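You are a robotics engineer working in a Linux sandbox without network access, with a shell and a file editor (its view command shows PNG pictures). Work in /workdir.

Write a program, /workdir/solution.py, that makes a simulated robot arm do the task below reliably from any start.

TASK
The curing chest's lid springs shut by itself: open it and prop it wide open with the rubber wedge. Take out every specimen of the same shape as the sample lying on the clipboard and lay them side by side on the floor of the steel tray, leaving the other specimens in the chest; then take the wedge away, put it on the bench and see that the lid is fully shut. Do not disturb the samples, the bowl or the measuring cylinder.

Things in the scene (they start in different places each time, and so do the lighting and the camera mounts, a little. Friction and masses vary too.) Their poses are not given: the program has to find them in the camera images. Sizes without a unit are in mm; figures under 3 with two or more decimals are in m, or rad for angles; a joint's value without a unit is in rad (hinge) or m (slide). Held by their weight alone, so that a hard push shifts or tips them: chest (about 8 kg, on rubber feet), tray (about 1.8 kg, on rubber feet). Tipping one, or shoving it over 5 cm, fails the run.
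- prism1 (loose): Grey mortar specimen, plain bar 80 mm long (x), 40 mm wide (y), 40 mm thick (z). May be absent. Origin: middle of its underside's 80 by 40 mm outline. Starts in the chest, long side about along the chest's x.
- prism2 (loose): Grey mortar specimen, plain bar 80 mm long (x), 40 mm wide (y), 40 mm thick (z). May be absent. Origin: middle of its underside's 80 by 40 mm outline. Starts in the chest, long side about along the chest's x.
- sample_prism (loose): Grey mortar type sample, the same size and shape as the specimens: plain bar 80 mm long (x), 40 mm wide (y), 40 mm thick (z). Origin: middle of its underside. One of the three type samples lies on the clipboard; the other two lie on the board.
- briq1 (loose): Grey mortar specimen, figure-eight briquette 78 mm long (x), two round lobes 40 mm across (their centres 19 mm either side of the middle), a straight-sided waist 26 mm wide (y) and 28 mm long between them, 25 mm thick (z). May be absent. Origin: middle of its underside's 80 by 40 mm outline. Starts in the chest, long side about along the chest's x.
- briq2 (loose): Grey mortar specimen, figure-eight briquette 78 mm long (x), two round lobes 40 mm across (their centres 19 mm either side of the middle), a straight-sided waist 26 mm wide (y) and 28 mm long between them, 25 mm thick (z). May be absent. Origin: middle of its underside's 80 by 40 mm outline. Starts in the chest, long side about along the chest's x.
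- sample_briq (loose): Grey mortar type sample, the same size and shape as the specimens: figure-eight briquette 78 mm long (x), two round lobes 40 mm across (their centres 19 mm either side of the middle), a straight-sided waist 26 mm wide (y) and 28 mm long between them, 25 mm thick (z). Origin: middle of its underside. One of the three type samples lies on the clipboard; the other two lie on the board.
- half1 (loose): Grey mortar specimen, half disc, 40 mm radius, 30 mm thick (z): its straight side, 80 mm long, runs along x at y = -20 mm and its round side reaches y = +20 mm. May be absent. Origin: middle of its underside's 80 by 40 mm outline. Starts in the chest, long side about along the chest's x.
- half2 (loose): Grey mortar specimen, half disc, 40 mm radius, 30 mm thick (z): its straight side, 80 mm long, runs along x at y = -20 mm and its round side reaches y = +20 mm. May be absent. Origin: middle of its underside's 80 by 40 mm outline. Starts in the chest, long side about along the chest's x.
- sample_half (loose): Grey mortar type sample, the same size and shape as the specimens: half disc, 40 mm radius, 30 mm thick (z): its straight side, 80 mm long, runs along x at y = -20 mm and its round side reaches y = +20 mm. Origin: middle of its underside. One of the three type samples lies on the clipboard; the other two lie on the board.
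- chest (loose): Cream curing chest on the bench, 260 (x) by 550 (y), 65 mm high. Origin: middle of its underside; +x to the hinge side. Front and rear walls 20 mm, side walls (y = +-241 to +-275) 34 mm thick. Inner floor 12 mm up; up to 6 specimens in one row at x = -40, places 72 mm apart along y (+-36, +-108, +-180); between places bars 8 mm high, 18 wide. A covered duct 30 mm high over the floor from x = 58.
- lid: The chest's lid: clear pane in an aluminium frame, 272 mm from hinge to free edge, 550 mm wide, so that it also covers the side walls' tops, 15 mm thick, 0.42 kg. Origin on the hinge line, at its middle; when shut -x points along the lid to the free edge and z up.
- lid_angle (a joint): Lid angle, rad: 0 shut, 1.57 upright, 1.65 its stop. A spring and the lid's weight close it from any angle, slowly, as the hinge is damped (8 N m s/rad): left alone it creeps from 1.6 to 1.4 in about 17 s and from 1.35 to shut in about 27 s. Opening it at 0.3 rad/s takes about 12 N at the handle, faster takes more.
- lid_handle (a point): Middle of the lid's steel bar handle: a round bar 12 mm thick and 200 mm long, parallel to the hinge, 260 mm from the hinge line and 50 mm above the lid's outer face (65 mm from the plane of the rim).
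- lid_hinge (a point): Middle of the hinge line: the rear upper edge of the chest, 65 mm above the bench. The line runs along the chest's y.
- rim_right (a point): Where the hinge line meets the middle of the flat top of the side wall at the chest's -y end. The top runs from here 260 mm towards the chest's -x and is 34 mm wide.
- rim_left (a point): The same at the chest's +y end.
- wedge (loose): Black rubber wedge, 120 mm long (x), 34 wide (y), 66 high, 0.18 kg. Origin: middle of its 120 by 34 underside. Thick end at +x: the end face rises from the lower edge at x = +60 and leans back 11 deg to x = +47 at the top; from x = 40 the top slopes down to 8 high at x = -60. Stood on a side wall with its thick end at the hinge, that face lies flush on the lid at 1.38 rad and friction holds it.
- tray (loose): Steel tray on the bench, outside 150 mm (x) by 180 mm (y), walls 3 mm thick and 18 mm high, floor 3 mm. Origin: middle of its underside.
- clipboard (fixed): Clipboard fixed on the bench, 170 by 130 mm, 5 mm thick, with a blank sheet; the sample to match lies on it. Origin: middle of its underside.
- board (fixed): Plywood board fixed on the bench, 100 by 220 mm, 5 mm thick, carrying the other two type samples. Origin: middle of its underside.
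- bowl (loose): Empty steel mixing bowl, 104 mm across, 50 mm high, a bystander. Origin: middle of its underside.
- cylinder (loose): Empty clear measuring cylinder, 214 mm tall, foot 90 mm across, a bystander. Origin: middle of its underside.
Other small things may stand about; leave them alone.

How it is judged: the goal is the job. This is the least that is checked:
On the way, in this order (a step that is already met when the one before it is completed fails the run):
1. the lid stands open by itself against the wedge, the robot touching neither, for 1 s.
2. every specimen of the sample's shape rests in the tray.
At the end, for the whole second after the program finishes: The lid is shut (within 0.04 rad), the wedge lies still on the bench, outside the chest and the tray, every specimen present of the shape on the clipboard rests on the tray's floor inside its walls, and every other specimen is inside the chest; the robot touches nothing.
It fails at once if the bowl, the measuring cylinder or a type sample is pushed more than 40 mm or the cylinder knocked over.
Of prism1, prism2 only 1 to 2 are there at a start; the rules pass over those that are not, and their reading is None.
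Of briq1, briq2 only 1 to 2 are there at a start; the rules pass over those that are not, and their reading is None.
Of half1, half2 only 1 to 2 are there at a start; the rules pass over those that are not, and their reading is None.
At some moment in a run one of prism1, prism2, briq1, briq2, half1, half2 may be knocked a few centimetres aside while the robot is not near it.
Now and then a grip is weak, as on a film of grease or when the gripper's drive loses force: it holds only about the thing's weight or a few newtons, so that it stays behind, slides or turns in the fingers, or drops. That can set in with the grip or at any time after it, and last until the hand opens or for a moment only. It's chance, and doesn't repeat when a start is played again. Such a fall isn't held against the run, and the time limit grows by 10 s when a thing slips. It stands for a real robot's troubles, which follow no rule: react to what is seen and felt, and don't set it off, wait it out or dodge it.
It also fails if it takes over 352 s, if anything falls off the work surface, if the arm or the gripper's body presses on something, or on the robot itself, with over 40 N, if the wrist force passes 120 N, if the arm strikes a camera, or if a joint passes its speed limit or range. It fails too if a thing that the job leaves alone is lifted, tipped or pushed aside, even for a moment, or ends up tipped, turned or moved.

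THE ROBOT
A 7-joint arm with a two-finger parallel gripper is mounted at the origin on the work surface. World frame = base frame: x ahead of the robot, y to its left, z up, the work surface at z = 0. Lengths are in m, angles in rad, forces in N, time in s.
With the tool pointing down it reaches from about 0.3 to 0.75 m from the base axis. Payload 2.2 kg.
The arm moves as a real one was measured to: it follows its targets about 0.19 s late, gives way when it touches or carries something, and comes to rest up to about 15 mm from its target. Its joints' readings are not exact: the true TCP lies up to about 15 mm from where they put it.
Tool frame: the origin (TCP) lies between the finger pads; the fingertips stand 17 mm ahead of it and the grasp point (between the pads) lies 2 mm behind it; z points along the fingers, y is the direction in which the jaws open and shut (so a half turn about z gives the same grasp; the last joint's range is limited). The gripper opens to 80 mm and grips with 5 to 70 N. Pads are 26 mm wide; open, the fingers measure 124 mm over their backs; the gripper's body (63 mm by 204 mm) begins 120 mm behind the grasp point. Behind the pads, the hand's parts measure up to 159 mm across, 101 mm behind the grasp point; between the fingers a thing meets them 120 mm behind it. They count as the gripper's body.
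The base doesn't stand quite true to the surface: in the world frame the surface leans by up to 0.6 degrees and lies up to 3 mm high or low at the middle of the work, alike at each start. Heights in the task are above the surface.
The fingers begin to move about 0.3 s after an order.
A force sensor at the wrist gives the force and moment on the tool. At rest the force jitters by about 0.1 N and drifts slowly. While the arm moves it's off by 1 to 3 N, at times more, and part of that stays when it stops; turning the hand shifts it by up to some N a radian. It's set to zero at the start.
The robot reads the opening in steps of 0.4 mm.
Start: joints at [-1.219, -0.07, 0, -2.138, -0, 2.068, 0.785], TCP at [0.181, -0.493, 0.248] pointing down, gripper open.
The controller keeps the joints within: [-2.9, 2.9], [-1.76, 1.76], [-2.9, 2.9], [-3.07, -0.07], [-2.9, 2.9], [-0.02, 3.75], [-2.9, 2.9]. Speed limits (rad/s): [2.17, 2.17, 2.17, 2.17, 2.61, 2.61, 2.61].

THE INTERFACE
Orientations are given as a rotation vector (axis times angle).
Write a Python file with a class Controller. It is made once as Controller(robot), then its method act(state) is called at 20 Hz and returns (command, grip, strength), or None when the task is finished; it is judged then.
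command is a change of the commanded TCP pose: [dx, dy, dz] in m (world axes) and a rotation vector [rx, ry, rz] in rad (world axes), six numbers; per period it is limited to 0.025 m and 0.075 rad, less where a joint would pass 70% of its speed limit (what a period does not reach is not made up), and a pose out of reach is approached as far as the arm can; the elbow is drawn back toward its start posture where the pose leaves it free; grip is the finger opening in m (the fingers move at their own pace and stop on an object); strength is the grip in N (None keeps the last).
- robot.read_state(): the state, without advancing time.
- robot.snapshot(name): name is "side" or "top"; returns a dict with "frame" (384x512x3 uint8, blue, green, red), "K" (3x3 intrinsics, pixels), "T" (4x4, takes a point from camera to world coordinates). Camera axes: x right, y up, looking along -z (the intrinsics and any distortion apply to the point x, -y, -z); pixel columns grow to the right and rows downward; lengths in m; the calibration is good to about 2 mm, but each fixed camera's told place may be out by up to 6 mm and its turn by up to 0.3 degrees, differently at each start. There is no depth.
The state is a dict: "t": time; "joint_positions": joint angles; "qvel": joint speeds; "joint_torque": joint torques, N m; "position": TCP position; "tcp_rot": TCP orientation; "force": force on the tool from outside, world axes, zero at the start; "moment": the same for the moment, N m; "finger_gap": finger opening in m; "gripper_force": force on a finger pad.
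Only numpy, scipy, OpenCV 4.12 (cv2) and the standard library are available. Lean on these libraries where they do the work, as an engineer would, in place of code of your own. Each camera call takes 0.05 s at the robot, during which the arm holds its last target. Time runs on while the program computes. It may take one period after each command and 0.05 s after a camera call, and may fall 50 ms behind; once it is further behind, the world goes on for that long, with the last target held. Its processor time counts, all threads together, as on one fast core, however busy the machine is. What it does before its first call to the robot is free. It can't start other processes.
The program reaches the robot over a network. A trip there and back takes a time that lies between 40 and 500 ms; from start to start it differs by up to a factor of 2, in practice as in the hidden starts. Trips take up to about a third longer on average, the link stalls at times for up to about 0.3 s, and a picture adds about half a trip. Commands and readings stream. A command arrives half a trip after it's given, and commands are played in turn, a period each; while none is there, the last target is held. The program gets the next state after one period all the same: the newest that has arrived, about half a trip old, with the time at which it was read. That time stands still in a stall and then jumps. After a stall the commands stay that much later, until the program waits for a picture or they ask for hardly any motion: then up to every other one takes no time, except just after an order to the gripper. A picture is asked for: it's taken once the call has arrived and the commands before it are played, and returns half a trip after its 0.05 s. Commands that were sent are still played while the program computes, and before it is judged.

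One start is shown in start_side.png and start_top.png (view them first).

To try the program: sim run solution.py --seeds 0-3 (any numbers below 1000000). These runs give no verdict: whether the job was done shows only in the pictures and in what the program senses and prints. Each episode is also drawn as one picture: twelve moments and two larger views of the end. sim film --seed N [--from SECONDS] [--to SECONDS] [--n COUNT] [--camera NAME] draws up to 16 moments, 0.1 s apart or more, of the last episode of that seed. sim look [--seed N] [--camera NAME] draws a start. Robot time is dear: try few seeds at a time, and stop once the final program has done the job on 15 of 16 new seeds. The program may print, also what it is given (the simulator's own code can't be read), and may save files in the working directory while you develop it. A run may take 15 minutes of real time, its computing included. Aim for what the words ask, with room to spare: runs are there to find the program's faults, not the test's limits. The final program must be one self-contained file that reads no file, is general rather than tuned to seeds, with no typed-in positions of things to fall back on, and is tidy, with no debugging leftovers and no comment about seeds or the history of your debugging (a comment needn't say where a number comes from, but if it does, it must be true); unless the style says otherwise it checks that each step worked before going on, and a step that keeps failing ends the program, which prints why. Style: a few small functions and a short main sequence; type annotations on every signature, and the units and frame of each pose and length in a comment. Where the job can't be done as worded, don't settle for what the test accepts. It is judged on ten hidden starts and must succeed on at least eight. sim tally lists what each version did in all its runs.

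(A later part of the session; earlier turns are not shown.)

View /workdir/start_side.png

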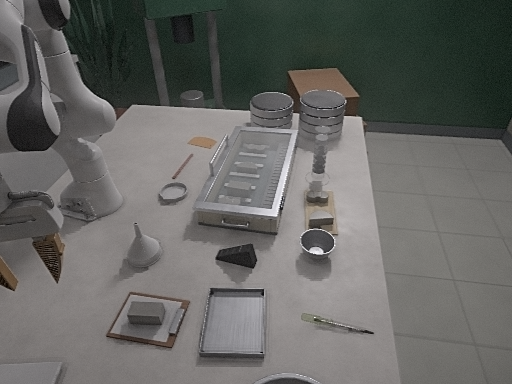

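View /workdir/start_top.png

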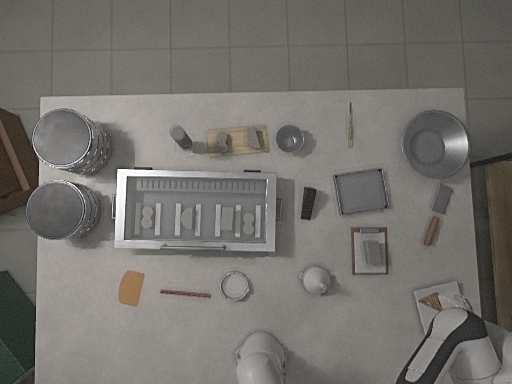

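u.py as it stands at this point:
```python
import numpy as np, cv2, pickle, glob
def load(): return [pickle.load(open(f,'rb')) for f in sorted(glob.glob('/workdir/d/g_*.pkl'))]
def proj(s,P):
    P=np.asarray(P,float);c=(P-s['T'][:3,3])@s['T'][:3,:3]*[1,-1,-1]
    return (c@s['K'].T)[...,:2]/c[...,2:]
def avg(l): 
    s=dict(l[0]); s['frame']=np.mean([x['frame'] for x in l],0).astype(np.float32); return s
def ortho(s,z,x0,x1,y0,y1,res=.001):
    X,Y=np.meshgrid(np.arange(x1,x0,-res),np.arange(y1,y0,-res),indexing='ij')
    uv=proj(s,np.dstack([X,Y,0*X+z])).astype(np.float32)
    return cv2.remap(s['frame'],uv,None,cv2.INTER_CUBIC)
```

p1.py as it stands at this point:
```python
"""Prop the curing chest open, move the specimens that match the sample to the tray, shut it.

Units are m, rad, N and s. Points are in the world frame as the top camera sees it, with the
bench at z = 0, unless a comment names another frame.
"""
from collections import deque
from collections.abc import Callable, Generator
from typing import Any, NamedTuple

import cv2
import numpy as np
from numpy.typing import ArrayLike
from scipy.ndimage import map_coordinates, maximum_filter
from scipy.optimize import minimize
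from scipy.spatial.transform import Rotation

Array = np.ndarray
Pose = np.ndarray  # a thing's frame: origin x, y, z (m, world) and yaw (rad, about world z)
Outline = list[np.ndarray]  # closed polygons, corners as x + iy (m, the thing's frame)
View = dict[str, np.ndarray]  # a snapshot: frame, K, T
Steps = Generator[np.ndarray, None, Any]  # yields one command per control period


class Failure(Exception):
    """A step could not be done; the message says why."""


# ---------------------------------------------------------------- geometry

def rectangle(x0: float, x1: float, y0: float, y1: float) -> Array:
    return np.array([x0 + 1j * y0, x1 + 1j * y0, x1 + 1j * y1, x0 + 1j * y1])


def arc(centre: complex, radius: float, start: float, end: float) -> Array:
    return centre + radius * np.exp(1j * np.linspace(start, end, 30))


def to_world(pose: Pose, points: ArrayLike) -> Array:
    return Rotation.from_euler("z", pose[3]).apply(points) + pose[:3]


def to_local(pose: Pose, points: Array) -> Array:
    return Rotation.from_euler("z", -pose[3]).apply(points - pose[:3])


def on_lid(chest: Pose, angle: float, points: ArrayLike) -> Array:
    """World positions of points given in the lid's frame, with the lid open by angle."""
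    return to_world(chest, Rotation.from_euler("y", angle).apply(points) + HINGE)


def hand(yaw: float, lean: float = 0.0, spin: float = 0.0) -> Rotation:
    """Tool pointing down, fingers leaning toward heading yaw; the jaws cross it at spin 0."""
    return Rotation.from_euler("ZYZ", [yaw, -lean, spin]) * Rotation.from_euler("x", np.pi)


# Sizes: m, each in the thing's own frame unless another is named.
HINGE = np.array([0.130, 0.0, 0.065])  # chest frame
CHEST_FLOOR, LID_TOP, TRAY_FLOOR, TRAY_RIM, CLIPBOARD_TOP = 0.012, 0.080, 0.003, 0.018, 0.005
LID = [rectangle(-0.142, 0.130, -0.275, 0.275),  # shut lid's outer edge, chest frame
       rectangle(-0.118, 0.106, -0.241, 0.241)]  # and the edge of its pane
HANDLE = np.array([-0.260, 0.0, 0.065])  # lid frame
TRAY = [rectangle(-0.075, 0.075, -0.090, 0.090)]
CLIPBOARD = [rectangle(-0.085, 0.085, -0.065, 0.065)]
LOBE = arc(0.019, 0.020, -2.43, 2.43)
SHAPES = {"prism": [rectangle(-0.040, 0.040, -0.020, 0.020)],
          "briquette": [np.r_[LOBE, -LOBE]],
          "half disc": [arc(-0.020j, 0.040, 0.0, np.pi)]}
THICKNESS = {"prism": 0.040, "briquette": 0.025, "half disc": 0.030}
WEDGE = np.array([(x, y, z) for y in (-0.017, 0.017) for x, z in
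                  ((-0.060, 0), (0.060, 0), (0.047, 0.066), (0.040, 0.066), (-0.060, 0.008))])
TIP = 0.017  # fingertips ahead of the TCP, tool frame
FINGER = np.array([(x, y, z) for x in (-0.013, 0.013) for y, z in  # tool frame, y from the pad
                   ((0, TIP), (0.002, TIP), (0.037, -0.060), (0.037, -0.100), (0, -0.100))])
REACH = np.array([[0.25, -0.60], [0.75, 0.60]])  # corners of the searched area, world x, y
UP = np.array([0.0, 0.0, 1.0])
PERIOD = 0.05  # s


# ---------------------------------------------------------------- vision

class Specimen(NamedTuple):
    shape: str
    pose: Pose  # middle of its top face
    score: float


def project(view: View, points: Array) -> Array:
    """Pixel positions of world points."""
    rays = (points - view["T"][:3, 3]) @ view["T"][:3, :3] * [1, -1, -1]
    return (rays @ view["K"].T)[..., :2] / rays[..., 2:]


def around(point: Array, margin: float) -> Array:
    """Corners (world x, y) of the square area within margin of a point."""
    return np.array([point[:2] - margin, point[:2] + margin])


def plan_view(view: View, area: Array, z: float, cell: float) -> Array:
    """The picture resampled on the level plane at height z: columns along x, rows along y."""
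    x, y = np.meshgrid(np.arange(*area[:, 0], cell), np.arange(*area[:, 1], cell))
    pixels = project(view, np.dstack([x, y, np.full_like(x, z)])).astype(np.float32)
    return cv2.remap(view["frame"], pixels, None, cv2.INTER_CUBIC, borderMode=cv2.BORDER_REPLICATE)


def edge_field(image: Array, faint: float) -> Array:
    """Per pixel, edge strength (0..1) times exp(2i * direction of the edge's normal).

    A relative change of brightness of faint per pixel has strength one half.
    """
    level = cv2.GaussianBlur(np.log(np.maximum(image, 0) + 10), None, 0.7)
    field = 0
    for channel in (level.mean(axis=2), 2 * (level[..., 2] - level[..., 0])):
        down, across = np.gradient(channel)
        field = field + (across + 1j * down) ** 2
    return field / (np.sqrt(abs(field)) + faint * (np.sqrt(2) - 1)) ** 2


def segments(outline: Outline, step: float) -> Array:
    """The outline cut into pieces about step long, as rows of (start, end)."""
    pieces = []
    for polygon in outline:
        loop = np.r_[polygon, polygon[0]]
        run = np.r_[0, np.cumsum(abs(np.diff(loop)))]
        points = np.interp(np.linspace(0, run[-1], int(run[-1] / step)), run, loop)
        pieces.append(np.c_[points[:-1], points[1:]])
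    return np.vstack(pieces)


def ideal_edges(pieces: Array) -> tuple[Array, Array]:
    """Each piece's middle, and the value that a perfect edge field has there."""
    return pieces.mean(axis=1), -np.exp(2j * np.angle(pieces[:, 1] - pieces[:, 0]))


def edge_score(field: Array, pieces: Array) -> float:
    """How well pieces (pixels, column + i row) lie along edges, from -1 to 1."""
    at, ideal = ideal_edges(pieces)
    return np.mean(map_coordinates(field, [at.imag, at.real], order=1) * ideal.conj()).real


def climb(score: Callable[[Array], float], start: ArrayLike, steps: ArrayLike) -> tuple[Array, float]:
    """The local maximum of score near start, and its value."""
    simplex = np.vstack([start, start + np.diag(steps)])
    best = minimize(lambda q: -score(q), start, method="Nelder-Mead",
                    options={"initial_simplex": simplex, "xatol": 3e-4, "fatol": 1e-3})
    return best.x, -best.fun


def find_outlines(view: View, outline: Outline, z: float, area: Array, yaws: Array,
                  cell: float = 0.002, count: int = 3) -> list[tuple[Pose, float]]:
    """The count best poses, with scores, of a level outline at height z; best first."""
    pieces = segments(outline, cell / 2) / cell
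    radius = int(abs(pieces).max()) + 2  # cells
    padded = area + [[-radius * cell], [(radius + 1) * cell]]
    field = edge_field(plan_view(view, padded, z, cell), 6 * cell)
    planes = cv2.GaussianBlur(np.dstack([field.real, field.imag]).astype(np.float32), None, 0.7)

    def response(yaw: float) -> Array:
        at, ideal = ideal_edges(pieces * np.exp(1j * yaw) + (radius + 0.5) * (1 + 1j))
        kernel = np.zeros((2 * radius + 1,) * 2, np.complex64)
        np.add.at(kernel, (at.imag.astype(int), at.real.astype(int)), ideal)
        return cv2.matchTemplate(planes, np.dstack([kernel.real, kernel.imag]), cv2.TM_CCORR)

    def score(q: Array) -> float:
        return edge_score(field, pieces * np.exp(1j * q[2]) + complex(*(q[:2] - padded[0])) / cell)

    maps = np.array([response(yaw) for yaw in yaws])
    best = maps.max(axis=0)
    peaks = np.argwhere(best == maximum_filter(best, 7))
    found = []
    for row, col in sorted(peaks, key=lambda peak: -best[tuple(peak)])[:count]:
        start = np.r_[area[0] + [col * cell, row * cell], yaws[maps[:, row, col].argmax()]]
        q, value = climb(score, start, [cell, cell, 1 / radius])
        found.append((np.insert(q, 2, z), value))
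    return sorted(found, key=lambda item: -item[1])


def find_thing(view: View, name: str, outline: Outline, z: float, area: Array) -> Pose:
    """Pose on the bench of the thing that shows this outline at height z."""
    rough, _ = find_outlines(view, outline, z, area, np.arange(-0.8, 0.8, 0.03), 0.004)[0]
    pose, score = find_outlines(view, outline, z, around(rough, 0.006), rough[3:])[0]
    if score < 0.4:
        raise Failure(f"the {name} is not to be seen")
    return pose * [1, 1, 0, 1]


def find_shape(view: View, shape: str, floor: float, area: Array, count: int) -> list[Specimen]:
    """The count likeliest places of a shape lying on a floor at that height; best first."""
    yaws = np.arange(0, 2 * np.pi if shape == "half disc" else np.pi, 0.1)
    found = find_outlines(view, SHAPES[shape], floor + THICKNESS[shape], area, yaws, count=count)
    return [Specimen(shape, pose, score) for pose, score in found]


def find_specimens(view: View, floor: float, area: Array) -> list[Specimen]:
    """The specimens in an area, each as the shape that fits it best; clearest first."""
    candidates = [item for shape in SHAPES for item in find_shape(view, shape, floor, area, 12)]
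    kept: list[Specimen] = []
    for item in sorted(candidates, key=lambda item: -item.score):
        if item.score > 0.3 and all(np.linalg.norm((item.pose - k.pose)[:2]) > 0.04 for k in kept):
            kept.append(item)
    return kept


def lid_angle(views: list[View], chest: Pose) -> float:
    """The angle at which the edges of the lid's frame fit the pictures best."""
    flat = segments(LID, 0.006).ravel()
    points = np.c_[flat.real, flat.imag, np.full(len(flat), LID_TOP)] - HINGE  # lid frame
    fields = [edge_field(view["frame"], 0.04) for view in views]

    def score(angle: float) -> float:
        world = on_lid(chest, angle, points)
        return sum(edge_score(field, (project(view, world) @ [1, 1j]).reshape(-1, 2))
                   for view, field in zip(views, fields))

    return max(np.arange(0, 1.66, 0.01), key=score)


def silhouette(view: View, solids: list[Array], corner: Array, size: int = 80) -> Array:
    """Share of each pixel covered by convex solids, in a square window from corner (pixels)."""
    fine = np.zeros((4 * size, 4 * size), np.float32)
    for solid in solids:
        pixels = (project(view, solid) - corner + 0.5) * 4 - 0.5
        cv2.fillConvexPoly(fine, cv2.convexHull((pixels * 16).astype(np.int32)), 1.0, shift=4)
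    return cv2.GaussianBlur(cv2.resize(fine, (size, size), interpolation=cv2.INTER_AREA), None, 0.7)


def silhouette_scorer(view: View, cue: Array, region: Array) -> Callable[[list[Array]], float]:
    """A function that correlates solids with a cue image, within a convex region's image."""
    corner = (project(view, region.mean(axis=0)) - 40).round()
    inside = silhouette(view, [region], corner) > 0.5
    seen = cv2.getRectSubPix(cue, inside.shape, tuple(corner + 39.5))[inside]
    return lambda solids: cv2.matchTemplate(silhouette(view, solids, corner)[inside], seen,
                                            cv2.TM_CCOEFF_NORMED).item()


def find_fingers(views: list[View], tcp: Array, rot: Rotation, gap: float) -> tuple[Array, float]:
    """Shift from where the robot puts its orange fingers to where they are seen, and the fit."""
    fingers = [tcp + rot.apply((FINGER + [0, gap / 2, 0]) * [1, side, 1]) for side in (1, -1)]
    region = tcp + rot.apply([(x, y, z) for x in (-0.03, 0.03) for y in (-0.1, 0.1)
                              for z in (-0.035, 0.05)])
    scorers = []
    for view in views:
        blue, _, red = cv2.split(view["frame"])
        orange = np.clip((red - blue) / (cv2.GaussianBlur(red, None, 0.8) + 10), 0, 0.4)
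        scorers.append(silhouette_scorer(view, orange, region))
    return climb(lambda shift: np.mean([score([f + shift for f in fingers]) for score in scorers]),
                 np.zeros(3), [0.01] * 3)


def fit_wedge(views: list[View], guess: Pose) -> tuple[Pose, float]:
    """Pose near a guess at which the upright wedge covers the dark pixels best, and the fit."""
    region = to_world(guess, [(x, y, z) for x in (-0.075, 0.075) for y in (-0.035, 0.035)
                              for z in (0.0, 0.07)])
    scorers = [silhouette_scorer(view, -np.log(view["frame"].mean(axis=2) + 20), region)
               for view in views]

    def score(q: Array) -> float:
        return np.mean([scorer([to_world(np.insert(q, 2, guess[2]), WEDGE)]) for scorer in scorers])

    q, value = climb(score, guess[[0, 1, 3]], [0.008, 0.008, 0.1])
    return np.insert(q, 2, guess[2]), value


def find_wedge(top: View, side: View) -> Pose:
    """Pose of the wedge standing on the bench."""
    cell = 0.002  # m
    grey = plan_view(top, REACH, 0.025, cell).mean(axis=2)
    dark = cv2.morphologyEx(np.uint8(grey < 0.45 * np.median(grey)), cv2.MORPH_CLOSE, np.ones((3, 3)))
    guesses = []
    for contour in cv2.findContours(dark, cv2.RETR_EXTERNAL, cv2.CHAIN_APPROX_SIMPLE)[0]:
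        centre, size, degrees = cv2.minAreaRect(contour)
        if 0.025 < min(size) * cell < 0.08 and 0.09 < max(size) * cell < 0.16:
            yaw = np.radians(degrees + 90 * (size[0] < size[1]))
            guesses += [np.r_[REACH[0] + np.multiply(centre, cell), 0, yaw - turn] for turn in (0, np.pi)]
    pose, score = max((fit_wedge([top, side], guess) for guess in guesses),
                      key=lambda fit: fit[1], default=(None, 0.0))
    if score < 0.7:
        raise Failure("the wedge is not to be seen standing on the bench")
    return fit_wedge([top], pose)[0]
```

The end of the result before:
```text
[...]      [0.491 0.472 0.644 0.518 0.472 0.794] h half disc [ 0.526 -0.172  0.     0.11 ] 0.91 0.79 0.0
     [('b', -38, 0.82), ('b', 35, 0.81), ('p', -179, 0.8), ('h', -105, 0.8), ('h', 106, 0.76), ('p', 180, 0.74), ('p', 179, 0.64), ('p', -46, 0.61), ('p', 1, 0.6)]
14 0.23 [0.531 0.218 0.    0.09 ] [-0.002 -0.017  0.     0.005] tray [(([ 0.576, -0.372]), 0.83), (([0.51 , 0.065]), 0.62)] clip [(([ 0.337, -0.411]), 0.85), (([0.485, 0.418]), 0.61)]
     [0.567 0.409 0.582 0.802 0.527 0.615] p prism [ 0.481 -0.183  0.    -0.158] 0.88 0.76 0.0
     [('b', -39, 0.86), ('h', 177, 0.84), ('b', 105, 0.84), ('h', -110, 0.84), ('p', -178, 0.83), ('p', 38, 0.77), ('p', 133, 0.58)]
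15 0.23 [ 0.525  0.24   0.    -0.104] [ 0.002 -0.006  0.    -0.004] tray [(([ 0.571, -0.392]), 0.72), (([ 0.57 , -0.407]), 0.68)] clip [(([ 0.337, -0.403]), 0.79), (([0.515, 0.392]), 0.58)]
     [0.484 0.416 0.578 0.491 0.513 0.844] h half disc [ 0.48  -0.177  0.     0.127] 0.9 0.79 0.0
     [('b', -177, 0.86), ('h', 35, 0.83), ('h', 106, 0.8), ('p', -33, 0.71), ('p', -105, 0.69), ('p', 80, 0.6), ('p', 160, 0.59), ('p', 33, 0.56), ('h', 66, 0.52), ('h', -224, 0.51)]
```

```bash
cd /workdir; python3 - <<'E'
s=open('p1.py').read()
s=s.replace('''def find_outlines(view: View, outline: Outline, z: float, area: Array, yaws: Array,
                  cell: float = 0.002, count: int = 3) -> list[tuple[Pose, float]]:
    """The count best poses, with scores, of a level outline at height z; best first."""''','''def find_outlines(view: View, outline: Outline, z: float, area: Array, yaws: Array,
                  cell: float = 0.002, faint: float = 25, count: int = 3) -> list[tuple[Pose, float]]:
    """The count best poses, with scores, of a level outline at height z; best first.

    cell is the search step (m), faint the relative change of brightness per m of a weak edge.
    """''').replace('6 * cell)','faint * cell)').replace('yaws, count=count)','yaws, 0.002, 8, count)').replace('score < 0.4','score < 0.2')
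open('p1.py','w').write(s)
E
cat > t7.py <<'E'
from u import *; from p1 import *; import p1,time
np.set_printoptions(precision=3,suppress=True,linewidth=200)
for i,d in enumerate(load()):
    top,side=avg(d['top']),avg(d['side'])
    ch=find_thing(top,'',LID,.08,REACH);c2=find_thing(side,'',LID,.08,around(ch,.025))
    print(i,ch,c2-ch,[(p[:2],round(float(s),2)) for v in (top,side) for p,s in find_outlines(v,TRAY,.018,REACH,np.arange(-.8,.8,.03),.004)[:2]])
E
python3 t7.py | sed 's/array//g'
```

```text
0 [ 0.526  0.208  0.    -0.119] [-0.004 -0.006  0.     0.005] [(([ 0.579, -0.386]), 0.45), (([ 0.578, -0.363]), 0.42), (([ 0.577, -0.367]), 0.55), (([ 0.586, -0.4  ]), 0.42)]
1 [0.516 0.254 0.    0.109] [ 0.001 -0.012  0.    -0.003] [(([ 0.56 , -0.372]), 0.62), (([ 0.543, -0.374]), 0.54), (([ 0.563, -0.386]), 0.58), (([ 0.55 , -0.406]), 0.51)]
2 [0.506 0.201 0.    0.019] [ 0.003 -0.002  0.    -0.   ] [(([ 0.557, -0.386]), 0.51), (([ 0.555, -0.412]), 0.48), (([ 0.56 , -0.382]), 0.61), (([ 0.567, -0.417]), 0.46)]
3 [ 0.531  0.239  0.    -0.057] [-0.003 -0.     0.     0.011] [(([ 0.555, -0.381]), 0.49), (([ 0.551, -0.401]), 0.42), (([ 0.557, -0.384]), 0.63), (([ 0.553, -0.41 ]), 0.51)]
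4 [ 0.534  0.222  0.    -0.105] [-0.002 -0.007  0.     0.005] [(([ 0.569, -0.378]), 0.54), (([ 0.567, -0.405]), 0.49), (([ 0.573, -0.388]), 0.57), (([ 0.576, -0.423]), 0.43)]
5 [ 0.515  0.211  0.    -0.1  ] [ 0.002 -0.     0.     0.003] [(([ 0.574, -0.371]), 0.52), (([ 0.571, -0.393]), 0.5), (([ 0.577, -0.367]), 0.57), (([ 0.584, -0.401]), 0.43)]
6 [0.537 0.212 0.    0.064] [-0.011 -0.005  0.     0.009] [(([ 0.58 , -0.357]), 0.46), (([0.491, 0.383]), 0.41), (([ 0.572, -0.361]), 0.53), (([ 0.568, -0.391]), 0.46)]
7 [0.513 0.247 0.    0.069] [ 0.    -0.007  0.     0.001] [(([ 0.578, -0.411]), 0.5), (([ 0.579, -0.392]), 0.49), (([ 0.579, -0.391]), 0.62), (([ 0.581, -0.426]), 0.43)]
8 [ 0.519  0.21   0.    -0.02 ] [ 0.001  0.006  0.    -0.005] [(([ 0.586, -0.374]), 0.44), (([ 0.585, -0.395]), 0.39), (([ 0.586, -0.369]), 0.62), (([ 0.298, -0.367]), 0.33)]
9 [ 0.522  0.242  0.    -0.064] [-0.002  0.002  0.     0.003] [(([ 0.564, -0.363]), 0.58), (([ 0.566, -0.387]), 0.54), (([ 0.56 , -0.363]), 0.58), (([ 0.564, -0.396]), 0.43)]
10 [ 0.533  0.206  0.    -0.084] [0.001 0.005 0.    0.002] [(([ 0.566, -0.385]), 0.55), (([ 0.569, -0.411]), 0.5), (([ 0.57 , -0.388]), 0.48), (([0.457, 0.128]), 0.38)]
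11 [ 0.5    0.222  0.    -0.112] [0.003 0.001 0.    0.005] [(([ 0.549, -0.385]), 0.46), (([ 0.553, -0.357]), 0.45), (([ 0.559, -0.361]), 0.51), (([ 0.565, -0.396]), 0.38)]
12 [ 0.51   0.252  0.    -0.077] [-0.005 -0.007  0.     0.008] [(([ 0.546, -0.401]), 0.43), (([ 0.566, -0.379]), 0.41), (([ 0.553, -0.388]), 0.52), (([ 0.55 , -0.416]), 0.46)]
13 [ 0.537  0.248  0.    -0.056] [-0.008 -0.007  0.    -0.   ] [(([ 0.563, -0.352]), 0.39), (([ 0.56 , -0.374]), 0.38), (([ 0.559, -0.363]), 0.52), (([ 0.557, -0.39 ]), 0.45)]
14 [0.531 0.218 0.    0.09 ] [-0.002 -0.014  0.     0.001] [(([ 0.576, -0.372]), 0.61), (([0.479, 0.387]), 0.41), (([ 0.574, -0.382]), 0.55), (([ 0.329, -0.389]), 0.33)]
15 [ 0.526  0.24   0.    -0.104] [ 0.    -0.018  0.    -0.006] [(([ 0.572, -0.392]), 0.44), (([ 0.571, -0.406]), 0.4), (([ 0.579, -0.394]), 0.51), (([ 0.579, -0.418]), 0.43)]
```

```bash
cd /workdir; python3 - <<'E'
s=open('p1.py').read()
a=s.index('def find_fingers');b=s.index('def fit_wedge')
s=s[:a]+'''def find_fingers(top: View, tcp: Array, rot: Rotation, gap: float) -> Array:
    """Level shift from where the TCP pose puts the orange fingers to where they are seen."""
    fingers = [tcp + rot.apply((FINGER + [0, gap / 2, 0]) * [1, side, 1]) for side in (1, -1)]
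    region = tcp + rot.apply([(x, y, z) for x in (-0.03, 0.03) for y in (-0.1, 0.1)
                              for z in (-0.035, 0.05)])
    blue, _, red = cv2.split(top["frame"])
    orange = np.clip((red - blue) / (cv2.GaussianBlur(red, None, 0.8) + 10), 0, 0.4)
    scorer = silhouette_scorer(top, orange, region)
    shift, score = climb(lambda q: scorer([f + np.r_[q, 0] for f in fingers]), [0, 0], [0.01, 0.01])
    if score < 0.7:
        raise Failure("the fingers are not to be seen")
    return np.r_[shift, 0]


'''+s[b:]
s=s.replace('item.score > 0.3','item.score > 0.66')
open('p1.py','w').write(s)
E
cat > p2.py <<'E'


# ---------------------------------------------------------------- arm

class Arm:
    """Motion and gripping in the top camera's coordinates."""

    def __init__(self, state: dict) -> None:
        self.state = state
        self.goal = state["position"].copy()  # wanted TCP position, as the robot reads it
        self.rot = Rotation.from_rotvec(state["tcp_rot"])  # commanded orientation, world axes
        self.trail = deque([self.goal], maxlen=10)  # the latest goals, which the arm lags behind
        self.forces = deque([state["force"]], maxlen=4)
        self.gap, self.strength = 0.08, 40.0
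        self.shifts: list[tuple[Array, Array]] = []  # (place, seen minus read TCP position there)

    def sense(self, state: dict) -> None:
        self.state = state
        self.forces.append(state["force"])

    def shift(self, point: Array) -> Array:
        """Seen minus read TCP position near a point: linear along the two calibrated places."""
        if not self.shifts:
            return np.zeros(3)
        (a, at_a), (b, at_b) = self.shifts
        share = np.clip((point - a) @ (b - a) / np.sum((b - a) ** 2), -0.4, 1.4)
        return at_a + share * (at_b - at_a)

    @property
    def tcp(self) -> Array:
        return self.state["position"] + self.shift(self.state["position"])

    @property
    def force(self) -> Array:
        """Smoothed wrist force, world axes."""
        return np.mean(self.forces, axis=0)

    def holds(self, width: float) -> bool:
        return self.state["finger_gap"] > 0.5 * width

    def step(self, goal: Array, rot: Rotation, servo: bool) -> Array:
        """The command to the next goal; with servo it also works off the error across the path."""
        command = np.r_[goal - self.goal, (rot * self.rot.inv()).as_rotvec()]
        self.goal, self.rot = goal, rot
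        self.trail.append(goal)
        path, error = goal - self.trail[0], goal - self.state["position"]
        if servo and np.linalg.norm(path) < 0.06:
            error -= path * (error @ path) / (path @ path + 1e-7)
            command[:3] += 2.0 * PERIOD * np.clip(error, -0.006, 0.006)
        return command

    def wait(self, seconds: float) -> Steps:
        for _ in range(round(seconds / PERIOD)):
            yield self.step(self.goal, self.rot, False)

    def move(self, point: Array, rot: Rotation | None = None, speed: float = 0.25) -> Steps:
        """Go straight to a point at a mean speed (m/s); slow moves are held on their line."""
        start, start_rot = self.goal, self.rot
        path = point - self.shift(point) - start
        turn = np.zeros(3) if rot is None else (rot * start_rot.inv()).as_rotvec()
        seconds = 0.25 + max(np.linalg.norm(path) / speed, np.linalg.norm(turn) / 0.8)
        for phase in np.linspace(0, np.pi, round(seconds / PERIOD) + 1)[1:]:
            share = (1 - np.cos(phase)) / 2
            yield self.step(start + share * path, Rotation.from_rotvec(share * turn) * start_rot,
                            speed < 0.1)

    def settle(self, seconds: float = 2.0) -> Steps:
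        """Bring the TCP to rest within 2 mm of the goal, taking at most that long."""
        close = 0
        for _ in range(round(seconds / PERIOD)):
            close = close + 1 if abs(self.goal - self.state["position"]).max() < 0.002 else 0
            if close == 3:
                return
            yield self.step(self.goal, self.rot, True)

    def feel(self, point: Array, speed: float = 0.02, limit: float = 4.0) -> Steps:
        """Creep toward a point until something resists; returns the TCP there, else None."""
        start, rest = self.goal, self.force
        path = point - self.shift(point) - start
        length = np.linalg.norm(path)
        ahead = path / length
        for run in np.arange(0, length + 0.5 * speed, speed * PERIOD):
            yield self.step(start + min(run, length) * ahead, self.rot, True)
            push = (rest - self.force) @ ahead
            if push > limit:
                contact = self.tcp - ahead * push / FLEX
                yield self.step(self.goal - 0.3 * speed * ahead, self.rot, False)
                return contact
        return None

    def grip(self, gap: float, strength: float = 40.0) -> Steps:
        """Order a finger opening and wait until the fingers stand still."""
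        self.gap, self.strength = gap, strength
        since, last = self.state["t"] + 0.6, self.state["finger_gap"]
        while self.state["t"] < since + 0.2 and abs(last - gap) > 0.002:
            yield self.step(self.goal, self.rot, False)
            if abs(self.state["finger_gap"] - last) > 0.0006:
                since, last = self.state["t"], self.state["finger_gap"]


# ---------------------------------------------------------------- job

FLEX = 2000.0  # N/m, stiffness of the part of the arm's give that its readings take for motion
TRAVEL = 0.15  # TCP height that clears the chest with a thing in hand
WEDGE_GRASP = np.array([0.015, 0.0, 0.031])  # TCP, wedge frame
WEDGE_LEAN = 0.4  # keeps the hand clear of the propped lid
WEDGE_SEAT = np.array([0.070, -0.258, 0.065])  # wedge's origin when it props the lid, chest frame
TRIES = 3


class Job:
    """The steps of the task."""

    def __init__(self, robot: Any, arm: Arm) -> None:
        self.robot, self.arm = robot, arm
        self.side_shift = np.zeros(3)  # brings the side camera into line with the top one

    def look(self, name: str, frames: int = 2) -> View:
        shots = [self.robot.snapshot(name) for _ in range(frames)]
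        mount = np.array(shots[0]["T"])
        if name == "side":
            mount[:3, 3] += self.side_shift
        frame = np.mean([shot["frame"] for shot in shots], axis=0, dtype=np.float32)
        return {"frame": frame, "K": shots[0]["K"], "T": mount}

    def lid(self) -> float:
        return lid_angle([self.look("top", 1), self.look("side", 1)], self.chest)

    def survey(self) -> None:
        """Find the chest, the tray, the wedge and the sample's shape."""
        top, side = self.look("top", 3), self.look("side", 3)
        self.chest = find_thing(top, "chest", LID, LID_TOP, REACH)
        from_side = find_thing(side, "chest", LID, LID_TOP, around(self.chest, 0.025))
        self.side_shift = (self.chest - from_side)[:3]
        side["T"][:3, 3] += self.side_shift
        self.tray = find_thing(side, "tray", TRAY, TRAY_RIM, REACH)
        self.wedge_home = find_wedge(top, side)
        sheet = around(find_thing(top, "clipboard", CLIPBOARD, CLIPBOARD_TOP, REACH), 0.04)
        self.shape = max(SHAPES, key=lambda shape: sum(
            find_shape(view, shape, CLIPBOARD_TOP, sheet, 3)[0].score for view in (top, side)))

    def calibrate(self) -> Steps:
        """Measure the TCP's error over both ends of the lid: height by touch, the rest by sight."""
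        arm, shifts = self.arm, []
        for y in (-0.22, 0.20):
            spot = to_world(self.chest, [0.0, y, LID_TOP + TIP])
            yield from arm.move(spot + 0.05 * UP, hand(self.chest[3], 0.55))
            yield from arm.wait(0.6)
            top, state = self.look("top"), self.robot.read_state()
            yield from arm.move(spot + 0.025 * UP, hand(self.chest[3]))
            yield from arm.wait(0.6)
            contact = yield from arm.feel(spot - 0.035 * UP)
            if contact is None:
                raise Failure("the lid is not to be felt where it is seen")
            rise = (spot - contact) * UP
            slide = find_fingers(top, state["position"] + rise,
                                 Rotation.from_rotvec(state["tcp_rot"]), state["finger_gap"])
            shifts.append((spot, rise + slide))
            yield from arm.move(spot + 0.05 * UP)
        arm.shifts = shifts

    def rise(self, height: float = TRAVEL) -> Steps:
        """Draw the hand back along its fingers until the TCP is at least at that height."""
        back = self.arm.rot.apply(-UP)
        yield from self.arm.move(self.arm.tcp + back * max(height - self.arm.tcp[2], 0) / back[2], speed=0.15)

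    def stand_back(self) -> Steps:
        """Wait off the chest's front right corner, where the arm hides nothing from the cameras."""
        yield from self.rise(0.19)
        yield from self.arm.move(to_world(self.chest, [-0.17, -0.44, 0.25]), hand(self.chest[3]))
        yield from self.arm.wait(0.3)

    def pull_lid(self) -> Steps:
        """Swing the shut lid to its stop by the handle; returns whether the handle stayed in hand."""
        arm = self.arm
        rot = hand(self.chest[3], 0.27, np.pi / 2)
        along = rot.apply(UP)
        handle = on_lid(self.chest, 0.0, HANDLE)
        arm.gap = 0.045
        yield from self.rise(0.19)
        yield from arm.move(handle - 0.055 * along, rot)
        yield from arm.settle(1.0)
        yield from arm.move(handle + 0.006 * along, speed=0.06)
        yield from arm.settle(1.0)
        yield from arm.grip(0.0, 50.0)
        for angle in np.r_[np.linspace(0, 0.1, 16), np.linspace(0.1, 1.65, 125), [1.65] * 16]:
            if not arm.holds(0.012):
                break
            point = on_lid(self.chest, angle, HANDLE) + 0.006 * along
            yield arm.step(point - arm.shift(point), rot, False)
        held = arm.holds(0.012)
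        yield from arm.grip(0.028)
        yield from arm.move(arm.tcp - 0.075 * along)
        return held

    def take_wedge(self, wedge: Pose) -> Steps:
        """Close the fingers on the standing wedge; returns whether it is between them."""
        arm, rot = self.arm, hand(wedge[3], WEDGE_LEAN)
        grasp = to_world(wedge, WEDGE_GRASP)
        arm.gap = 0.06
        yield from arm.move(grasp - 0.065 * rot.apply(UP), rot)
        yield from arm.move(grasp, speed=0.07)
        yield from arm.settle(1.2)
        yield from arm.grip(0.0, 50.0)
        self.wedge_grasp = to_local(wedge, arm.tcp) * [1, 0, 1]
        return arm.holds(0.034)

    def seat_wedge(self) -> Steps:
        """Stand the held wedge on the side wall, its thick end against the foot of the lid."""
        arm = self.arm
        seat = WEDGE_SEAT + self.wedge_grasp
        yield from arm.move(arm.tcp + 0.095 * UP, speed=0.15)
        yield from arm.move(to_world(self.chest, seat + [-0.03, 0, 0.03]), hand(self.chest[3], WEDGE_LEAN))
        yield from arm.move(to_world(self.chest, seat + [-0.012, 0, 0.012]), speed=0.06)
        yield from arm.settle(0.8)
        yield from arm.feel(to_world(self.chest, seat + [0.012, 0, 0.012]), limit=3.0)
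        yield from arm.feel(arm.goal + arm.shift(arm.goal) - 0.03 * UP, limit=6.0)
        yield from arm.grip(0.06)

    def in_chest(self) -> list[Specimen]:
        found = find_specimens(self.look("top", 3), CHEST_FLOOR, around(self.chest, 0.24))
        return [s for s in found if s.shape == self.shape and
                (abs(to_local(self.chest, s.pose[:3])[:2]) < [0.10, 0.23]).all()]

    def transfer(self, item: Specimen, slot: float) -> Steps:
        arm = self.arm
        yaw = (item.pose[3] + np.pi / 2) % np.pi - np.pi / 2
        grasp = np.r_[item.pose[:2], CHEST_FLOOR + 0.011 + TIP]
        arm.gap = 0.056
        yield from arm.move(np.r_[grasp[:2], TRAVEL], hand(yaw))
        yield from arm.move(item.pose[:3] + (TIP + 0.015) * UP, speed=0.09)
        yield from arm.settle()
        hit = yield from arm.feel(grasp, 0.025)
        yield from arm.settle(1.0)
        yield from arm.grip(0.0, 30.0)
        yield from self.rise(0.125)
        spot = to_world(self.tray, [0, slot, TRAY_FLOOR + 0.011 + TIP])
        yield from arm.move(to_world(self.chest, [-0.045, -0.34, 0.125]), hand(self.chest[3]))
        yield from arm.move(spot + 0.04 * UP, hand(self.tray[3]))
        yield from arm.settle(1.0)
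        yield from arm.feel(spot - 0.025 * UP, 0.025)
        yield from arm.grip(0.054)

    def stow_wedge(self) -> Steps:
        arm = self.arm
        seat = np.r_[to_world(self.chest, WEDGE_SEAT), self.chest[3]]
        wedge, _ = fit_wedge([self.look("top"), self.look("side")], seat)
        print("wedge", to_local(seat, wedge[:3]), wedge[3] - seat[3], _)
        yield from arm.move(to_world(seat, [-0.05, 0, 0.14]), hand(seat[3], WEDGE_LEAN))
        yield from self.take_wedge(seat)
        yield from arm.move(to_world(seat, WEDGE_GRASP + [-0.06, 0, 0.025]), speed=0.1)
        spot = to_world(self.wedge_home, WEDGE_GRASP)
        yield from arm.move(spot + 0.09 * UP, hand(self.wedge_home[3], WEDGE_LEAN))
        yield from arm.move(spot + 0.02 * UP)
        yield from arm.wait(0.6)
        yield from arm.feel(spot - 0.025 * UP)
        yield from arm.grip(0.06)

    def run(self) -> Steps:
        self.survey()
        yield from self.calibrate()
        yield from self.pull_lid()
        yield from self.arm.move(to_world(self.chest, [-0.06, -0.30, 0.39]), hand(self.chest[3], WEDGE_LEAN, 0.3))
        yield from self.take_wedge(self.wedge_home)
        yield from self.seat_wedge()
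        yield from self.stand_back()
        self.lid()
        for slot in (-0.034, 0.034):
            found = self.in_chest()
            if found:
                yield from self.transfer(found[0], slot)
                yield from self.stand_back()
        self.in_chest()
        self.lid()
        yield from self.stow_wedge()
        yield from self.stand_back()
        for _ in range(20):
            if self.lid() < 0.02:
                break
            yield from self.arm.wait(2.0)


class Controller:
    def __init__(self, robot: Any) -> None:
        self.arm = Arm(robot.read_state())
        self.steps = Job(robot, self.arm).run()

    def act(self, state: dict) -> tuple[Array, float, float] | None:
        self.arm.sense(state)
        try:
            command = next(self.steps, None)
        except Failure as failure:
            print(f"Stopped: {failure}.")
            return None
        return None if command is None else (command, self.arm.gap, self.arm.strength)
E
cat > tail.py <<'E'

# ---- development logging
import pickle,time,inspect,functools
np.set_printoptions(precision=3,suppress=True,linewidth=220)
_L=dict(log=[],pics=[],ev=[]);_G=dict(stack=[],t0=time.time())
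def _short(r):
    if isinstance(r,Specimen): return f"{r.shape[0]}{(to_local(_G['job'].chest,r.pose[:3])*1e3).round()}y{r.pose[3]:.2f}s{r.score:.2f}"
    if isinstance(r,(list,tuple)): return '['+' '.join(_short(x) for x in r)+']'
    return f'{r:.3f}' if isinstance(r,float) else str(r)
def _say(n,r,loud=True):
    j=_G['job'];a=j.arm
    loc=(to_local(j.chest,a.tcp)*1e3).round() if hasattr(j,'chest') else ''
    m=f"{a.state['t']:.1f} {n} -> {_short(r)} @{loc} F{a.force.round(1)} g{a.state['finger_gap']*1e3:.1f}/{a.state['gripper_force']:.0f}"
    _L['ev'].append(m)
    if loud: print(m)
def _wrap(cls,n,loud):
    f=getattr(cls,n)
    if inspect.isgeneratorfunction(f):
        def g(self,*a,**k):
            if cls is Job:_G['job']=self
            _G['stack'].append(n)
            try: r=yield from f(self,*a,**k)
            finally: _G['stack'].pop()
            _say(n,r,loud);return r
    else:
        def g(self,*a,**k):
            r=f(self,*a,**k)
            if n=='look': _L['pics'].append((self.arm.state['t'],a[0],dict(r,frame=r['frame'].astype('f2'))))
            else:_say(n,r,loud)
            return r
    setattr(cls,n,g)
for n in [n for n in vars(Job) if not n.startswith('_') and callable(getattr(Job,n))]:_wrap(Job,n,n not in('rise','stand_back'))
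for n in ('feel','grip','settle'):_wrap(Arm,n,False)
_act=Controller.act
def _act2(self,st):
    r=None
    try: r=_act(self,st)
    finally:
        _L['log'].append((st,self.arm.goal,'/'.join(_G['stack'][1:])))
        if r is None or len(_L['log'])%400==0:
            j=_G['job'];_L['job']={k:v for k,v in vars(j).items() if k not in('robot','arm')};_L['shifts']=self.arm.shifts
            fn=f"/workdir/d/r_{_G['t0']:.3f}.pkl";pickle.dump({k:v if k!='job' else {a:b for a,b in v.items() if isinstance(b,(np.ndarray,str,int,float))} for k,v in _L.items()},open(fn,'wb'))
            if r is None or len(_L['log'])==400:print(fn,'real',round(time.time()-_G['t0']),getattr(j,'shape',''),[s*1e3 for _,s in self.arm.shifts])
    return r
Controller.act=_act2
E
cat p1.py p2.py tail.py > dev.py; time sim run dev.py --seeds 0-2
```

```text
seed 0: ran (124.49 s, 4.34 s of it while the program computed)
  peaks (forces smoothed over 0.04 s; joint_speed as a share of its limit): {'wrist_N': 18.41, 'joint_speed': 0.56}
  printed:
    0.0 survey -> None @[-259. -736.  247.] F[0. 0. 0.] g80.5/0
    16.7 calibrate -> None @[ -1. 200.  98.] F[-2.  -0.4  0.7] g80.2/0
    /workdir/d/r_1799217300.062.pkl real 47 briquette [array([-6.425, -0.186, -4.811]), array([-3.061, -0.832, -4.408])]
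    33.0 pull_lid -> True @[222.   1. 331.] F[-0.8 -2.2 -2.1] g28.2/1
    39.9 take_wedge -> True @[  27. -388.   31.] F[-0.9 -0.2 -0.3] g32.1/50
    46.4 seat_wedge -> None @[ 101. -259.   96.] F[-0.8 -0.7 -0.6] g59.0/0
    49.1 lid -> 1.520 @[-141. -434.  249.] F[-0.6 -2.2  0.2] g59.8/0
    49.1 in_chest -> [b[ -52. -183.   37.]y2.99s0.87 b[-40. 179.  37.]y2.98s0.82] @[-141. -434.  249.] F[-0.6 -2.2  0.2] g59.8/0
    64.0 transfer -> None @[ 138. -592.   30.] F[-1.5 -0.2  0. ] g52.8/0
    67.3 in_chest -> [b[-40. 179.  37.]y2.97s0.84] @[-142. -451.  255.] F[-1.7  0.6  0.4] g54.0/0
    85.8 transfer -> None @[ 126. -523.   33.] F[-2.3  0.2  5.5] g28.2/42
    88.9 in_chest -> [] @[-123. -452.  253.] F[-2.9 -1.3  1.1] g54.0/0
    88.9 lid -> 1.160 @[-123. -452.  253.] F[-2.9 -1.3  1.1] g54.0/0
    wedge [-0.019  0.003  0.   ] 0.07174926456995069 0.5353821665048599
    97.6 take_wedge -> True @[  84. -259.   93.] F[-2.3  0.   0.4] g31.7/50
    103.0 stow_wedge -> None @[  28. -388.   26.] F[-1.   0.1  0.1] g59.0/0
    105.7 lid -> 0.980 @[-143. -434.  238.] F[-1.6 -1.1  0.1] g59.8/0
    108.2 lid -> 0.860 @[-161. -444.  248.] F[-1.1 -0.2  0.2] g59.8/0
    110.7 lid -> 0.730 @[-162. -443.  248.] F[-1.2 -0.2  0.1] g59.8/0
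    113.0 lid -> 0.580 @[-162. -443.  248.] F[-1.2 -0.2  0.1] g59.8/0
    115.5 lid -> 0.420 @[-162. -443.  248.] F[-1.1 -0.2  0.1] g59.8/0
    117.9 lid -> 0.230 @[-162. -443.  248.] F[-1.1 -0.2  0.1] g59.8/0
    120.3 lid -> 0.060 @[-162. -443.  248.] F[-1.  -0.2  0.1] g59.8/0
    122.7 lid -> 0.000 @[-162. -443.  248.] F[-1.  -0.2  0.1] g59.8/0
    122.7 run -> None @[-162. -443.  248.] F[-1.  -0.2  0.1] g59.8/0
    /workdir/d/r_1799217300.062.pkl real 304 briquette [array([-6.425, -0.186, -4.811]), array([-3.061, -0.832, -4.408])]
seed 1: ran (126.17 s, 4.68 s of it while the program computed)
  peaks (forces smoothed over 0.04 s; joint_speed as a share of its limit): {'wrist_N': 15.43, 'joint_speed': 0.56}
  printed:
    0.0 survey -> None @[-415. -705.  247.] F[0. 0. 0.] g80.5/0
    18.3 calibrate -> None @[ -8. 202.  94.] F[-0.7  0.4  3.9] g80.2/1
    /workdir/d/r_1799217299.925.pkl real 48 half disc [array([-9.112,  6.607, -4.206]), array([-6.109,  0.989, -5.306])]
    34.6 pull_lid -> True @[223.  -3. 326.] F[-0.6  1.1 -0.5] g28.2/0
    41.8 take_wedge -> True @[ -60. -443.   31.] F[-1.4  1.3  1.4] g32.1/50
    48.6 seat_wedge -> None @[ 103. -259.   95.] F[0.1 0.8 0.7] g58.3/0
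    51.3 lid -> 1.510 @[-146. -439.  247.] F[-0.4  1.1 -0.3] g59.8/0
    51.3 in_chest -> [h[ -31. -107.   42.]y0.06s0.87 h[-49. 106.  42.]y0.05s0.80] @[-146. -439.  247.] F[-0.4  1.1 -0.3] g59.8/0
    67.7 transfer -> None @[ -29. -663.   30.] F[0.4 1.2 0.4] g53.6/0
    70.7 in_chest -> [h[-50. 106.  42.]y0.05s0.81] @[-154. -459.  257.] F[0.6 1.  1. ] g54.0/0
    89.2 transfer -> None @[ -20. -596.   27.] F[0.2 1.1 0.4] g52.4/0
    92.1 in_chest -> [] @[-143. -462.  257.] F[0.1 1.4 1. ] g54.0/0
    92.1 lid -> 1.170 @[-143. -462.  257.] F[0.1 1.4 1. ] g54.0/0
    wedge [-0.013  0.003  0.   ] -0.006619086914691652 0.6268840581178665
    100.9 take_wedge -> True @[  85. -258.   95.] F[-2.5  1.1  1.6] g32.1/50
    106.3 stow_wedge -> None @[ -62. -443.   30.] F[0.2 0.9 0.2] g58.3/0
    108.8 lid -> 0.970 @[-160. -442.  249.] F[1.3 1.1 1.7] g59.8/0
    111.3 lid -> 0.850 @[-162. -445.  248.] F[0.6 0.9 0.3] g59.8/0
    113.9 lid -> 0.720 @[-162. -445.  248.] F[0.6 0.9 0.3] g59.8/0
    116.4 lid -> 0.560 @[-162. -445.  248.] F[0.5 0.8 0.4] g59.8/0
    118.9 lid -> 0.390 @[-162. -445.  248.] F[0.6 0.9 0.4] g59.8/0
    121.6 lid -> 0.190 @[-162. -445.  248.] F[0.5 1.  0.4] g59.8/0
    124.2 lid -> 0.000 @[-162. -445.  248.] F[0.5 0.9 0.4] g59.8/0
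    124.2 run -> None @[-162. -445.  248.] F[0.5 0.9 0.4] g59.8/0
    /workdir/d/r_1799217299.925.pkl real 301 half disc [array([-9.112,  6.607, -4.206]), array([-6.109,  0.989, -5.306])]
seed 2: ran (154.37 s, 4.59 s of it while the program computed)
  peaks (forces smoothed over 0.04 s; joint_speed as a share of its limit): {'wrist_N': 40.52, 'joint_speed': 0.69}
  printed:
    0.0 survey -> None @[-262. -733.  247.] F[0. 0. 0.] g80.5/0
    18.2 calibrate -> None @[ -4. 199.  93.] F[-2.  -1.2  6.8] g80.2/3
    /workdir/d/r_1799217299.923.pkl real 49 prism [array([-3.481,  1.149, -4.14 ]), array([-1.881, -0.591, -4.2  ])]
    34.7 pull_lid -> True @[224.   2. 326.] F[-0.7  0.4 -1.5] g28.2/1
    41.7 take_wedge -> True @[  10. -398.   31.] F[-0.6 -0.2 -0.2] g32.1/50
    48.5 seat_wedge -> None @[ 102. -257.   96.] F[-0.   0.4  0.4] g58.3/0
    51.2 lid -> 1.520 @[-145. -435.  251.] F[ 0.1  0.1 -0.5] g59.8/0
    51.2 in_chest -> [p[-38.  38.  52.]y3.06s0.73 p[ 80. 172.  52.]y1.48s0.73 p[80. 62. 52.]y1.48s0.68 p[ 80. 131.  52.]y1.47s0.68 p[80. -8. 52.]y1.48s0.67] @[-145. -435.  251.] F[ 0.1  0.1 -0.5] g59.8/0
    69.3 transfer -> None @[ 130. -606.   31.] F[0.  0.4 0.1] g52.4/0
    72.6 in_chest -> [p[ 77. 172.  52.]y1.50s0.73] @[-141. -452.  259.] F[-1.1  1.6 -0.2] g54.0/0
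    92.0 transfer -> None @[ 143. -528.   23.] F[0.8 2.5 5.1] g53.2/2
    95.1 in_chest -> [p[ 91. 170.  52.]y1.46s0.71 p[ 87. -69.  52.]y1.46s0.69 p[89. 40. 52.]y1.47s0.68 p[ 90. 120.  52.]y1.46s0.67] @[-135. -440.  240.] F[-0.4 -0.   0.6] g54.0/0
    95.1 lid -> 1.620 @[-135. -440.  240.] F[-0.4 -0.   0.6] g54.0/0
    wedge [-0.002 -0.025  0.   ] 0.9084897000952677 0.8070012331008911
    104.0 take_wedge -> True @[  95. -270.  123.] F[-7.6 -7.8 24.2] g54.0/44
    108.6 stow_wedge -> None @[  28. -403.   69.] F[ 8.4 -2.5 15.5] g8.6/34
    111.1 lid -> 1.540 @[-170. -434.  229.] F[-1.7 -0.1 -0.6] g59.8/0
    113.6 lid -> 1.510 @[-183. -436.  234.] F[ 0.1  0.4 -0.2] g59.8/0
    116.1 lid -> 1.470 @[-183. -436.  234.] F[-0.   0.3 -0.1] g59.8/0
    118.7 lid -> 1.440 @[-183. -436.  234.] F[-0.1  0.3 -0.2] g59.8/0
    121.3 lid -> 1.440 @[-183. -436.  234.] F[-0.1  0.4 -0.1] g59.8/0
    123.9 lid -> 1.380 @[-183. -436.  234.] F[-0.1  0.4 -0.1] g59.8/0
    126.4 lid -> 1.320 @[-183. -436.  234.] F[-0.   0.3 -0.1] g59.8/0
    128.9 lid -> 1.250 @[-183. -436.  234.] F[-0.   0.3 -0.1] g59.8/0
    131.5 lid -> 1.150 @[-183. -436.  234.] F[-0.   0.3 -0. ] g59.8/0
    134.1 lid -> 1.050 @[-183. -436.  234.] F[-0.1  0.3 -0. ] g59.8/0
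    136.6 lid -> 0.960 @[-183. -436.  234.] F[0.  0.3 0. ] g59.8/0
    139.3 lid -> 0.830 @[-183. -436.  234.] F[0.1 0.4 0. ] g59.8/0
    141.8 lid -> 0.680 @[-183. -436.  234.] F[-0.   0.3 -0.1] g59.8/0
    144.4 lid -> 0.510 @[-183. -436.  234.] F[ 0.   0.2 -0. ] g59.8/0
    147.0 lid -> 0.340 @[-183. -436.  234.] F[ 0.   0.3 -0. ] g59.8/0
    149.5 lid -> 0.120 @[-183. -436.  234.] F[ 0.   0.3 -0.1] g59.8/0
    152.3 lid -> 0.000 @[-183. -436.  234.] F[-0.   0.1 -0.1] g59.8/0
    152.3 run -> None @[-183. -436.  234.] F[-0.   0.1 -0.1] g59.8/0
    /workdir/d/r_1799217299.923.pkl real 365 prism [array([-3.481,  1.149, -4.14 ]), array([-1.881, -0.591, -4.2  ])]
seed 0 drawn, picture: /workdir/pics/film_23_0.png
seed 1 drawn, picture: /workdir/pics/film_23_1.png
seed 2 drawn, picture: /workdir/pics/film_23_2.png
3 run

real	6m14.058s
user	0m0.050s
sys	0m0.026s
```

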